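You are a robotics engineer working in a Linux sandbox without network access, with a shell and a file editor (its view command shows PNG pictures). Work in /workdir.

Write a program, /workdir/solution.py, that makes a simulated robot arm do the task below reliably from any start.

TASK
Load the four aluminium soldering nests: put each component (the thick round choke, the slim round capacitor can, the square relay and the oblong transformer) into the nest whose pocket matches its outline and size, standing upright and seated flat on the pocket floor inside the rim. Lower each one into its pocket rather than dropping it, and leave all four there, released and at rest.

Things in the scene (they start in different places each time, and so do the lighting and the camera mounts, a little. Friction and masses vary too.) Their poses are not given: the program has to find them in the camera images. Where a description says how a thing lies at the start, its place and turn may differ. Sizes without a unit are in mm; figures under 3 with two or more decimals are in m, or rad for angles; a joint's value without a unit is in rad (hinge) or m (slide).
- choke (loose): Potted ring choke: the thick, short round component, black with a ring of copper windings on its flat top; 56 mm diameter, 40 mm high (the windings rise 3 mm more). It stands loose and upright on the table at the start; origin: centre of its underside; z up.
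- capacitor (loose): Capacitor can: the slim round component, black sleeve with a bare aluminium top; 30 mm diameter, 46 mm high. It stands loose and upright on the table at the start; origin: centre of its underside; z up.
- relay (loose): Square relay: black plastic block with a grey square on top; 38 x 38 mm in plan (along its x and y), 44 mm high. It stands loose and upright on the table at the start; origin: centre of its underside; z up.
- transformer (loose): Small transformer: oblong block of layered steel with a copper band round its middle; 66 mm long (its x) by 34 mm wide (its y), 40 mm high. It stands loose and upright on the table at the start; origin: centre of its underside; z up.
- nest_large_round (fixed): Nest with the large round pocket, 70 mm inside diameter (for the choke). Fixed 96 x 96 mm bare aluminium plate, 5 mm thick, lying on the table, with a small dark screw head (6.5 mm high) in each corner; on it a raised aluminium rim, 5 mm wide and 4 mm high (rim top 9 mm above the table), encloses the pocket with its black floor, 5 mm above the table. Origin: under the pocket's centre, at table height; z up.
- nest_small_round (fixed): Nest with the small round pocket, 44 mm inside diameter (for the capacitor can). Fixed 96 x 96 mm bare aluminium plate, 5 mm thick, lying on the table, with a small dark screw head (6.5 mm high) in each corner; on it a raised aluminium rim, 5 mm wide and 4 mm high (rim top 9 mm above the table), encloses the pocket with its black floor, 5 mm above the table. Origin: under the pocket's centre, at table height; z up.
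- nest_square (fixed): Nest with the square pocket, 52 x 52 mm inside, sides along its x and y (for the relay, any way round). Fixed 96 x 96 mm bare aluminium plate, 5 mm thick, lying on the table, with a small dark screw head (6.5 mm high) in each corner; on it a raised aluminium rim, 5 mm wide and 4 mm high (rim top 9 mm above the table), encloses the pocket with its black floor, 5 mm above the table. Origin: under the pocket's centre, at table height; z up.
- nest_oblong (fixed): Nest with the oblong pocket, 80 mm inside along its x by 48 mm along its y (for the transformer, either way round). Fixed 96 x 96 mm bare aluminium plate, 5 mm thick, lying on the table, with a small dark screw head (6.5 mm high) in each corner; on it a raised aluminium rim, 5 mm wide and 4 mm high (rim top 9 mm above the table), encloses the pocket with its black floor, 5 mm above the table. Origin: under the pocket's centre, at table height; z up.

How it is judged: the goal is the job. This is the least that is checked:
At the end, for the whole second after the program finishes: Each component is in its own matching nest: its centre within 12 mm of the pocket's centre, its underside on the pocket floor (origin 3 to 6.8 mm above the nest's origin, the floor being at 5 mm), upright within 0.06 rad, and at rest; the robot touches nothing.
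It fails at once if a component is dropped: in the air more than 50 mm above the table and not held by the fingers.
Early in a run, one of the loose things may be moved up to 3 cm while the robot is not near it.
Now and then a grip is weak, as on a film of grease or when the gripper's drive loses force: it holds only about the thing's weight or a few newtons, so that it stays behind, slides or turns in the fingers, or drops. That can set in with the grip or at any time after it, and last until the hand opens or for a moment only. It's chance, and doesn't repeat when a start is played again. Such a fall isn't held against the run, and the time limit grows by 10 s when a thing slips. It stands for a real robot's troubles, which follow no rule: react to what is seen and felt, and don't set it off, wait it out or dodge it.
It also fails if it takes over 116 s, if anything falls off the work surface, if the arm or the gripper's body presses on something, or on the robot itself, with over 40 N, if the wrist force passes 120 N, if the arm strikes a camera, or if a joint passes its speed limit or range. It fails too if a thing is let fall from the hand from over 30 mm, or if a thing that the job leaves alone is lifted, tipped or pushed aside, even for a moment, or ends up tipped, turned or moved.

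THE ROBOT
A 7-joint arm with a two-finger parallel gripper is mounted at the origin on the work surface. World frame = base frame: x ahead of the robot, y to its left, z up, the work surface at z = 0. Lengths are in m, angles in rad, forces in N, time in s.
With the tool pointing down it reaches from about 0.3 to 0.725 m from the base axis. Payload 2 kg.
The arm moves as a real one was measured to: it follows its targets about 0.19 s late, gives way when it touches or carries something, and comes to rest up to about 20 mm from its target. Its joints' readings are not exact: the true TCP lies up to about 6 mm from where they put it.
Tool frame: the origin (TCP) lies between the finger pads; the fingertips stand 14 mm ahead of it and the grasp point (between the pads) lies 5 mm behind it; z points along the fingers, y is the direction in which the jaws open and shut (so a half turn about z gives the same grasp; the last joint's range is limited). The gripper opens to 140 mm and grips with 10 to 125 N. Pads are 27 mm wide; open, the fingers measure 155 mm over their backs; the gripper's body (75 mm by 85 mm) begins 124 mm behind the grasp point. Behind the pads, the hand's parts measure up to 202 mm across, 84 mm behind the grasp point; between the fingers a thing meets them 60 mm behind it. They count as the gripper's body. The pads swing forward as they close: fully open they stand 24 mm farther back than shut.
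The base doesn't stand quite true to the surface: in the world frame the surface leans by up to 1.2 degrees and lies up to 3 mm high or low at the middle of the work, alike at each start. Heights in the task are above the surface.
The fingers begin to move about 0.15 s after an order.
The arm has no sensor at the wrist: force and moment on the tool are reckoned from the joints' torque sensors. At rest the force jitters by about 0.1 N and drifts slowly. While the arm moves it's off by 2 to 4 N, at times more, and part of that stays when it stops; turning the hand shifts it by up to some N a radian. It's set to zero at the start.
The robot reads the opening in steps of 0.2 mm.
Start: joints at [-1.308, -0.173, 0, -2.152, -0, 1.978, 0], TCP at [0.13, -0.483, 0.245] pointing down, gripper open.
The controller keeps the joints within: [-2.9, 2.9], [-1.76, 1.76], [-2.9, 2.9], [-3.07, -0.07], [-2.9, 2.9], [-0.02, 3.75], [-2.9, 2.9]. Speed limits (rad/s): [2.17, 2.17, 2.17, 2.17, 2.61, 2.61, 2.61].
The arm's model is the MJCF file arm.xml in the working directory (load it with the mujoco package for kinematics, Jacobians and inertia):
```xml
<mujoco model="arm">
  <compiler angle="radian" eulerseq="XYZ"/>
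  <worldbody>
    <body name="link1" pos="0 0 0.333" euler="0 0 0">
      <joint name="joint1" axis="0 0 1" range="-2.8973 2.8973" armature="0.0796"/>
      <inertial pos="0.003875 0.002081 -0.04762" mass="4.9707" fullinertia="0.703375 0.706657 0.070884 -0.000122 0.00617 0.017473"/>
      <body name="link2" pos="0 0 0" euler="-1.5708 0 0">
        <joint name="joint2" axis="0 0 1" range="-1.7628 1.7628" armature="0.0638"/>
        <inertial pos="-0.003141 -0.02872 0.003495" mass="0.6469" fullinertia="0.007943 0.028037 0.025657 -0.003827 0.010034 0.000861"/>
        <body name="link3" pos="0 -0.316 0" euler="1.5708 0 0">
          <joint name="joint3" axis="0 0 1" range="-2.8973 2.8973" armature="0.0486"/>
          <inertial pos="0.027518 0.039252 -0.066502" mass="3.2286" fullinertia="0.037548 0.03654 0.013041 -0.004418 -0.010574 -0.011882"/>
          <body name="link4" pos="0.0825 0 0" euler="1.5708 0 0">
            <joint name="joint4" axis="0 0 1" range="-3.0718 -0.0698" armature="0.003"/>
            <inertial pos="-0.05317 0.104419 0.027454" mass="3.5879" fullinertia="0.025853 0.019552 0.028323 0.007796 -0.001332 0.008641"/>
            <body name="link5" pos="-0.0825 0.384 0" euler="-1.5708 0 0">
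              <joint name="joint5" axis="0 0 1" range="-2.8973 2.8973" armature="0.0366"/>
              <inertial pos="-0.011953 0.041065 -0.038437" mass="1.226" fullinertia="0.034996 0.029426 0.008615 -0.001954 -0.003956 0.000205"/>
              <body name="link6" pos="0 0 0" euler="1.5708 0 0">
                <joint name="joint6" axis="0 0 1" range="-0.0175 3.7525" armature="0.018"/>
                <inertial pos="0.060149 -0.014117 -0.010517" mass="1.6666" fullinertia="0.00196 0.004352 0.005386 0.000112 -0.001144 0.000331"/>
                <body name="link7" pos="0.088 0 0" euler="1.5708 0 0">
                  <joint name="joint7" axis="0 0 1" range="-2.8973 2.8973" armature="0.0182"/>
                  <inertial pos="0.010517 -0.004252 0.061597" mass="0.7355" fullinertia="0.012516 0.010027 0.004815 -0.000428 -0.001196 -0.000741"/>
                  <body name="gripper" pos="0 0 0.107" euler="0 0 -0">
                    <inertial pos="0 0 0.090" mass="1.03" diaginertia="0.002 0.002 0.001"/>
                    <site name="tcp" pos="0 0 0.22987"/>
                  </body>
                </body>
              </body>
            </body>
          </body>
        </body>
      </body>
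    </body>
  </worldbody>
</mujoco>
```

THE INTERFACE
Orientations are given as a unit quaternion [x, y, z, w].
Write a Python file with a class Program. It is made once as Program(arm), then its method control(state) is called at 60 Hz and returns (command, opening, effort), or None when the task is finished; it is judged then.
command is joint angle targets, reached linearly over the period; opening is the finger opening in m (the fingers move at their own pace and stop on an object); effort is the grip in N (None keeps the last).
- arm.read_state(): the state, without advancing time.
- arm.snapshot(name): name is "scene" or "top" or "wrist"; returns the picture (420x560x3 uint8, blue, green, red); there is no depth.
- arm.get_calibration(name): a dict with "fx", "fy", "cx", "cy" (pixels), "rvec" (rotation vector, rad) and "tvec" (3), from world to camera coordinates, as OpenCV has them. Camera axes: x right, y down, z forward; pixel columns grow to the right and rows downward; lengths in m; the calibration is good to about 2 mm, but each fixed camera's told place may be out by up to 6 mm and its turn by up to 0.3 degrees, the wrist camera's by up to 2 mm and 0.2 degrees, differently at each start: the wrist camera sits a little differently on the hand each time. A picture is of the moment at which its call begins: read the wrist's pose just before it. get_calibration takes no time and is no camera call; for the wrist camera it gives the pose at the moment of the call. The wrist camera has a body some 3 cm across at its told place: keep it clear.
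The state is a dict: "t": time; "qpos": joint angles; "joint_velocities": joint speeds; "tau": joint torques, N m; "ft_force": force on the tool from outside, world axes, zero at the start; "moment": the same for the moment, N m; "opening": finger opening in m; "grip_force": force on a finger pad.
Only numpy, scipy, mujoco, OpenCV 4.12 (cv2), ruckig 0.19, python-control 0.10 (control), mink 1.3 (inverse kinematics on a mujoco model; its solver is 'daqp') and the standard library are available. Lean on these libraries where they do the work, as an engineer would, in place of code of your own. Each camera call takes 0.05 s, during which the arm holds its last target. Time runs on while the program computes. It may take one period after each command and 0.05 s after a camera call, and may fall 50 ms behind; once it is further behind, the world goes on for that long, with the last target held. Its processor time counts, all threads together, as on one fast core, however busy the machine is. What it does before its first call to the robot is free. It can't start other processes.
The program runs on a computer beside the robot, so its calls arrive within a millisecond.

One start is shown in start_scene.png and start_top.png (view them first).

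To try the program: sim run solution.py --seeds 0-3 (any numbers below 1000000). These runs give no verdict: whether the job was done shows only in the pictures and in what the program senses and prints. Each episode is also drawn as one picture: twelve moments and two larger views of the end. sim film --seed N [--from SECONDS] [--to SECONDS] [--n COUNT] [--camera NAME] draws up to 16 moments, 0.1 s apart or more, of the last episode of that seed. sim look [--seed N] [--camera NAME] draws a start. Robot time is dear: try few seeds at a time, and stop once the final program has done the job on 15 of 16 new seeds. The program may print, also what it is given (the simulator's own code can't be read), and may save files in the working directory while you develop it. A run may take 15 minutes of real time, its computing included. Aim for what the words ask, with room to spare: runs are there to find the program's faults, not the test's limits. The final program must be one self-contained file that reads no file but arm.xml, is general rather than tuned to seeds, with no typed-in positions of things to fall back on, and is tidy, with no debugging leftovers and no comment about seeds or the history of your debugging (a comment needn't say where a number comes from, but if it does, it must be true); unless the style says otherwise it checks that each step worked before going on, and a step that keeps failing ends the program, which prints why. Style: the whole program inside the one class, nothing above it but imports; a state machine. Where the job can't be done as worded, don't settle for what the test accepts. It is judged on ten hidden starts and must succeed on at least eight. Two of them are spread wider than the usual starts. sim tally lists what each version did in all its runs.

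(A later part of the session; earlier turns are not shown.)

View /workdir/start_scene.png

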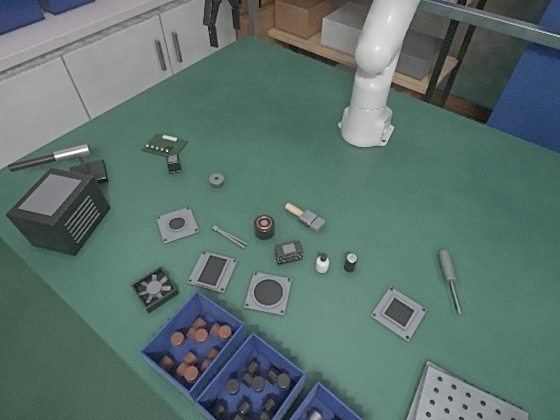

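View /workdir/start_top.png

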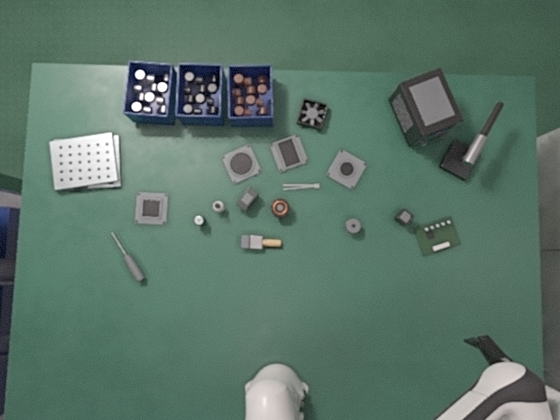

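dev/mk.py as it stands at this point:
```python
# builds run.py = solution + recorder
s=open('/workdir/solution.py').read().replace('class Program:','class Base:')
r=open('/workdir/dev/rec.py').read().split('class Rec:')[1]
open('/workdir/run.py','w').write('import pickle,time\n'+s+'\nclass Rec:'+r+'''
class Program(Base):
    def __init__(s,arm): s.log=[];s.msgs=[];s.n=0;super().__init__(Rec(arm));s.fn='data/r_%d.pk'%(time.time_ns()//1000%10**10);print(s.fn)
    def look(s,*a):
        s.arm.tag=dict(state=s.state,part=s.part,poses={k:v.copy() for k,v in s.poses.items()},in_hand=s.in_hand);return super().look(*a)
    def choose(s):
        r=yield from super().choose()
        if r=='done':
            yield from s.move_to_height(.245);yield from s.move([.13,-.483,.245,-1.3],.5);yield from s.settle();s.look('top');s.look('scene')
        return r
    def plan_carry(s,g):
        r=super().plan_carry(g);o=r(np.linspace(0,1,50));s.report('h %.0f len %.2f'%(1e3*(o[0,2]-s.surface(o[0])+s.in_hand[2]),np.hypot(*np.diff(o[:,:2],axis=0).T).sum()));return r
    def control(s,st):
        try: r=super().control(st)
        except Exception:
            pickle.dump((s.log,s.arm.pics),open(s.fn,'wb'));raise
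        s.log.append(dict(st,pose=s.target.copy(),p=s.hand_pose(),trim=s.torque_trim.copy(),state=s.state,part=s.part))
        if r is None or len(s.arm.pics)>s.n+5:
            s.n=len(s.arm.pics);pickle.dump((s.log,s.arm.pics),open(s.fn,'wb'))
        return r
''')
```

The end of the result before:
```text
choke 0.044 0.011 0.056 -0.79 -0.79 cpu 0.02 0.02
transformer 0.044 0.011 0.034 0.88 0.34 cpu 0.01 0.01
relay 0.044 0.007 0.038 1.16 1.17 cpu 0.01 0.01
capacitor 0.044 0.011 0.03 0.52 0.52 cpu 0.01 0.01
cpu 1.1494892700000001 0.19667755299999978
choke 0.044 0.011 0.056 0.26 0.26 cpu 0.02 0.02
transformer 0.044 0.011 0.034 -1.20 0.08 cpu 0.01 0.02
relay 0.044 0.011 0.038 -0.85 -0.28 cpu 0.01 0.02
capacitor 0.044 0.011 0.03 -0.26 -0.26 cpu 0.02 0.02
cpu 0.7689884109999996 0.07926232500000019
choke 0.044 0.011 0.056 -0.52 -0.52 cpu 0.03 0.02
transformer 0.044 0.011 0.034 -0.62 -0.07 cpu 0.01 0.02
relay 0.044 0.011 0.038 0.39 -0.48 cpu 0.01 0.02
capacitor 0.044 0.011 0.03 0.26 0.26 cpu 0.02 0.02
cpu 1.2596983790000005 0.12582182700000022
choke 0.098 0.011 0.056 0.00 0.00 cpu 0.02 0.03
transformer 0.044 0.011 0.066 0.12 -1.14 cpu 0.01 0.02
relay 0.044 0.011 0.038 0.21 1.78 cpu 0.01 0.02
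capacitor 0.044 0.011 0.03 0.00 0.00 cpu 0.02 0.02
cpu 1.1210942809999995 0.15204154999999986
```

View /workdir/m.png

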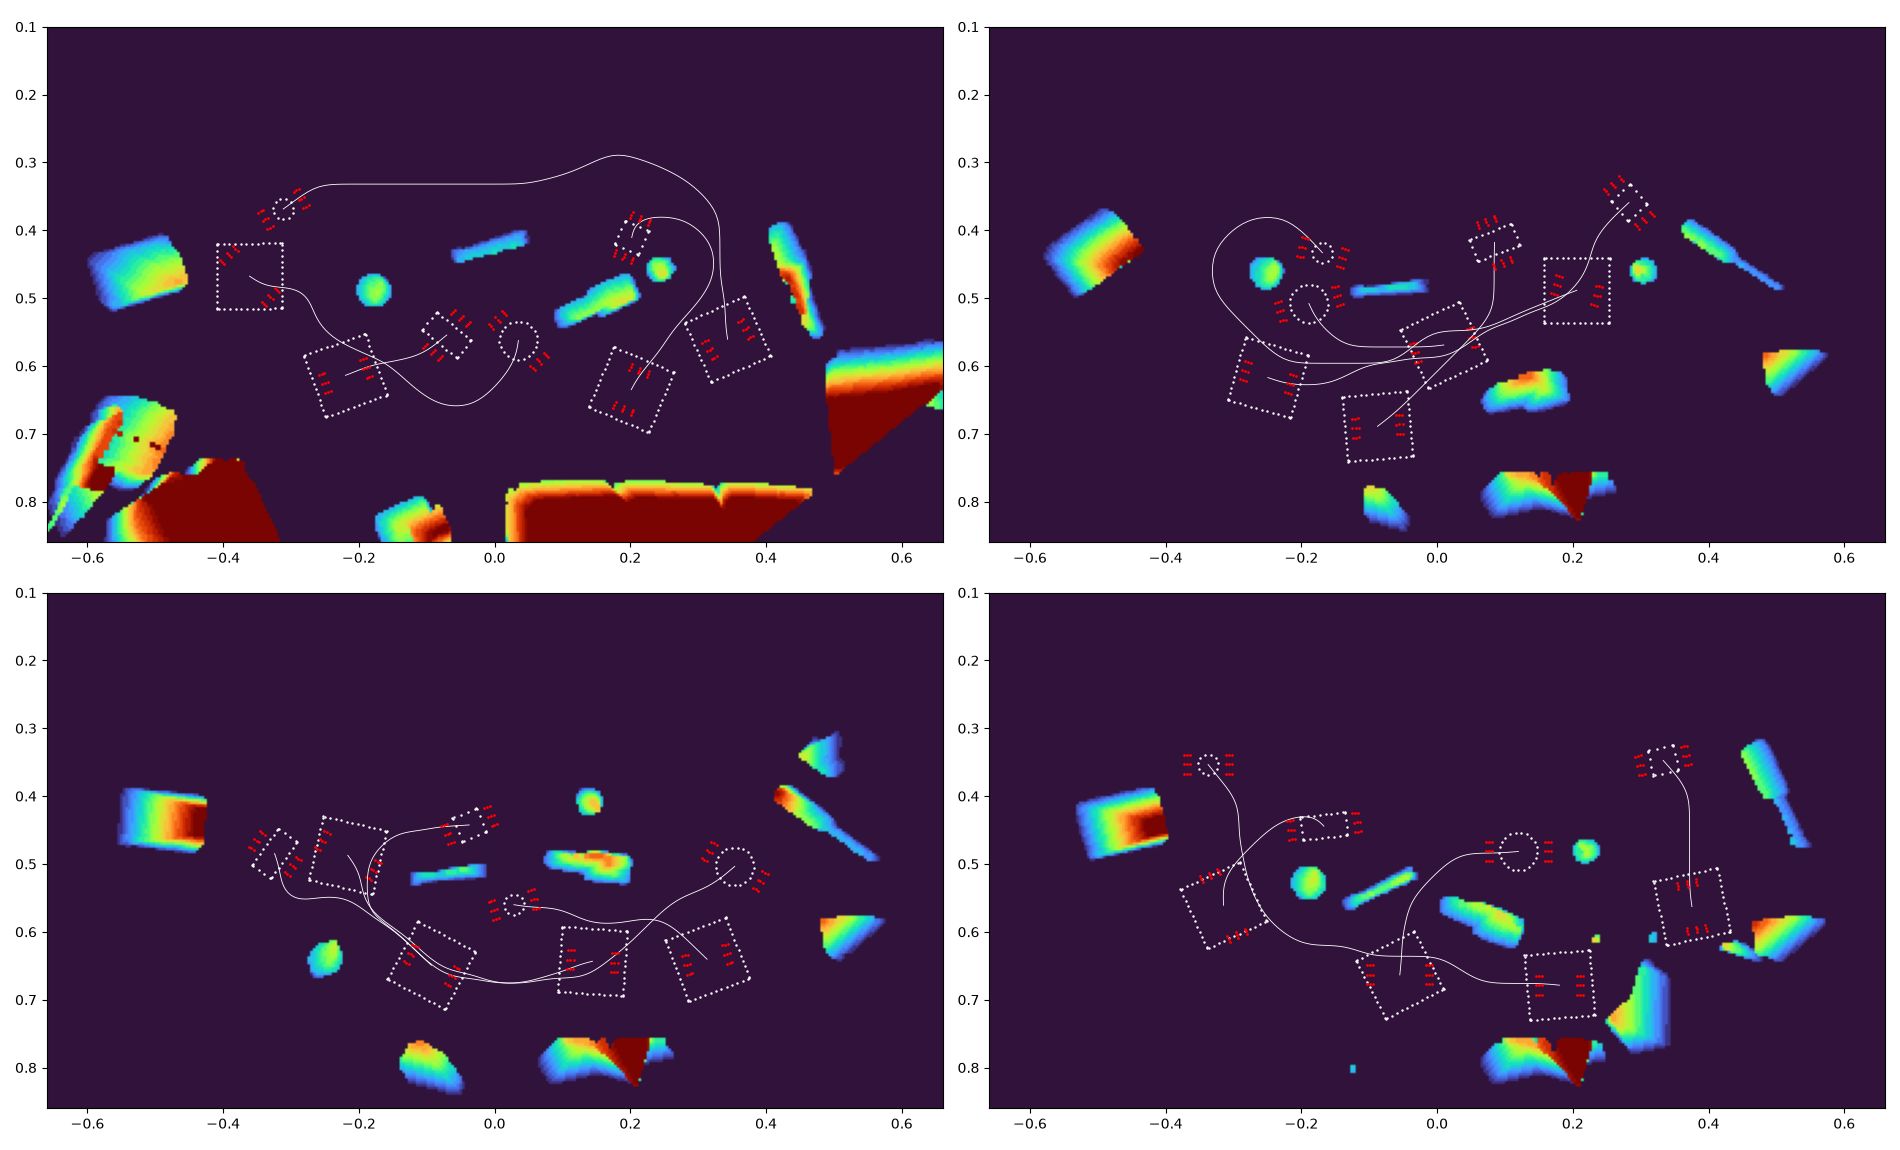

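```bash
cd /workdir; python dev/mk.py; sim run run.py --seeds 5-10
```

```text
seed 5: ran (28.14 s, 0.92 s of it while the program computed)
  peaks (forces smoothed over 0.04 s; joint_speed as a share of its limit): {'wrist_N': 1.86, 'joint_speed': 0.34}
  printed:
    data/r_4029664604.pk
    [  6.5 s] survey: can't find nest_small_round standing upright
    [ 11.9 s] survey: can't find nest_small_round standing upright
    [ 16.9 s] survey: can't find nest_small_round standing upright
    [ 21.8 s] survey: can't find nest_small_round standing upright
    [ 26.7 s] survey: can't find nest_small_round standing upright
    [ 26.7 s] survey: giving up: survey failed 5 times
seed 6: ran (65.09 s, 1.32 s of it while the program computed)
  peaks (forces smoothed over 0.04 s; joint_speed as a share of its limit): {'wrist_N': 8.28, 'joint_speed': 0.48}
  printed:
    data/r_4029478286.pk
    [  6.5 s] survey: can't find nest_large_round standing upright
    [ 14.2 s] approach: the choke has moved
    [ 18.5 s] carry: h 68 len 0.55
    [ 26.2 s] verify: the choke stands 3.5 mm clear of the rim of nest_large_round
    [ 30.5 s] carry: h 44 len 0.16
    [ 35.9 s] verify: the capacitor stands 5.9 mm clear of the rim of nest_small_round
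    [ 40.6 s] carry: h 44 len 0.90
    [ 49.9 s] verify: the relay stands 5.9 mm clear of the rim of nest_square
    [ 54.5 s] carry: h 44 len 0.15
    [ 60.0 s] verify: the transformer stands 5.0 mm clear of the rim of nest_oblong
    [ 60.0 s] choose: all four components are seated
seed 7: ran (58.51 s, 1.51 s of it while the program computed)
  peaks (forces smoothed over 0.04 s; joint_speed as a share of its limit): {'wrist_N': 8.23, 'joint_speed': 0.57}
  printed:
    data/r_4029507395.pk
    [ 12.4 s] carry: h 44 len 0.31
    [ 18.6 s] verify: the transformer stands 6.1 mm clear of the rim of nest_oblong
    [ 23.9 s] carry: h 44 len 0.56
    [ 31.3 s] verify: the capacitor stands 5.6 mm clear of the rim of nest_small_round
    [ 35.8 s] carry: h 44 len 0.57
    [ 43.1 s] verify: the choke stands 5.5 mm clear of the rim of nest_large_round
    [ 47.8 s] carry: h 44 len 0.20
    [ 53.5 s] verify: the relay stands 6.0 mm clear of the rim of nest_square
    [ 53.5 s] choose: all four components are seated
seed 8: ran (28.46 s, 1.29 s of it while the program computed)
  peaks (forces smoothed over 0.04 s; joint_speed as a share of its limit): {'wrist_N': 1.86, 'joint_speed': 0.34}
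  printed:
    data/r_4029779996.pk
    [  6.5 s] survey: can't find nest_oblong standing upright
    [ 12.1 s] survey: can't find nest_oblong standing upright
    [ 17.1 s] survey: can't find nest_oblong standing upright
    [ 22.0 s] survey: can't find nest_oblong standing upright
    [ 27.0 s] survey: can't find nest_oblong standing upright
    [ 27.0 s] survey: giving up: survey failed 5 times
seed 9: ran (58.83 s, 0.92 s of it while the program computed)
  peaks (forces smoothed over 0.04 s; joint_speed as a share of its limit): {'wrist_N': 8.18, 'joint_speed': 0.69}
  printed:
    data/r_4061701722.pk
    [ 11.8 s] carry: h 44 len 0.76
    [ 20.3 s] verify: the relay stands 6.5 mm clear of the rim of nest_square
    [ 25.0 s] carry: h 44 len 0.29
    [ 31.1 s] verify: the transformer stands 5.7 mm clear of the rim of nest_oblong
    [ 35.9 s] carry: h 44 len 0.18
    [ 40.3 s] lower: felt no firm touchdown of the capacitor
    [ 41.6 s] verify: the capacitor stands 6.4 mm clear of the rim of nest_small_round
    [ 46.4 s] carry: h 44 len 0.52
    [ 53.5 s] verify: the choke stands 6.1 mm clear of the rim of nest_large_round
    [ 53.5 s] choose: all four components are seated
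seed 10: ran (28.2 s, 0.87 s of it while the program computed)
  peaks (forces smoothed over 0.04 s; joint_speed as a share of its limit): {'wrist_N': 1.86, 'joint_speed': 0.34}
  printed:
    data/r_4062286527.pk
    [  6.5 s] survey: can't find nest_large_round standing upright
    [ 12.0 s] survey: can't find nest_large_round standing upright
    [ 16.9 s] survey: can't find nest_large_round standing upright
    [ 21.9 s] survey: can't find nest_large_round standing upright
    [ 26.8 s] survey: can't find nest_large_round standing upright
    [ 26.8 s] survey: giving up: survey failed 5 times
seed 5 drawn, picture: /workdir/pics/film_13_5.png
seed 6 drawn, picture: /workdir/pics/film_13_6.png
seed 7 drawn, picture: /workdir/pics/film_13_7.png
seed 8 drawn, picture: /workdir/pics/film_13_8.png
seed 9 drawn, picture: /workdir/pics/film_13_9.png
seed 10 drawn, picture: /workdir/pics/film_13_10.png
6 run
```

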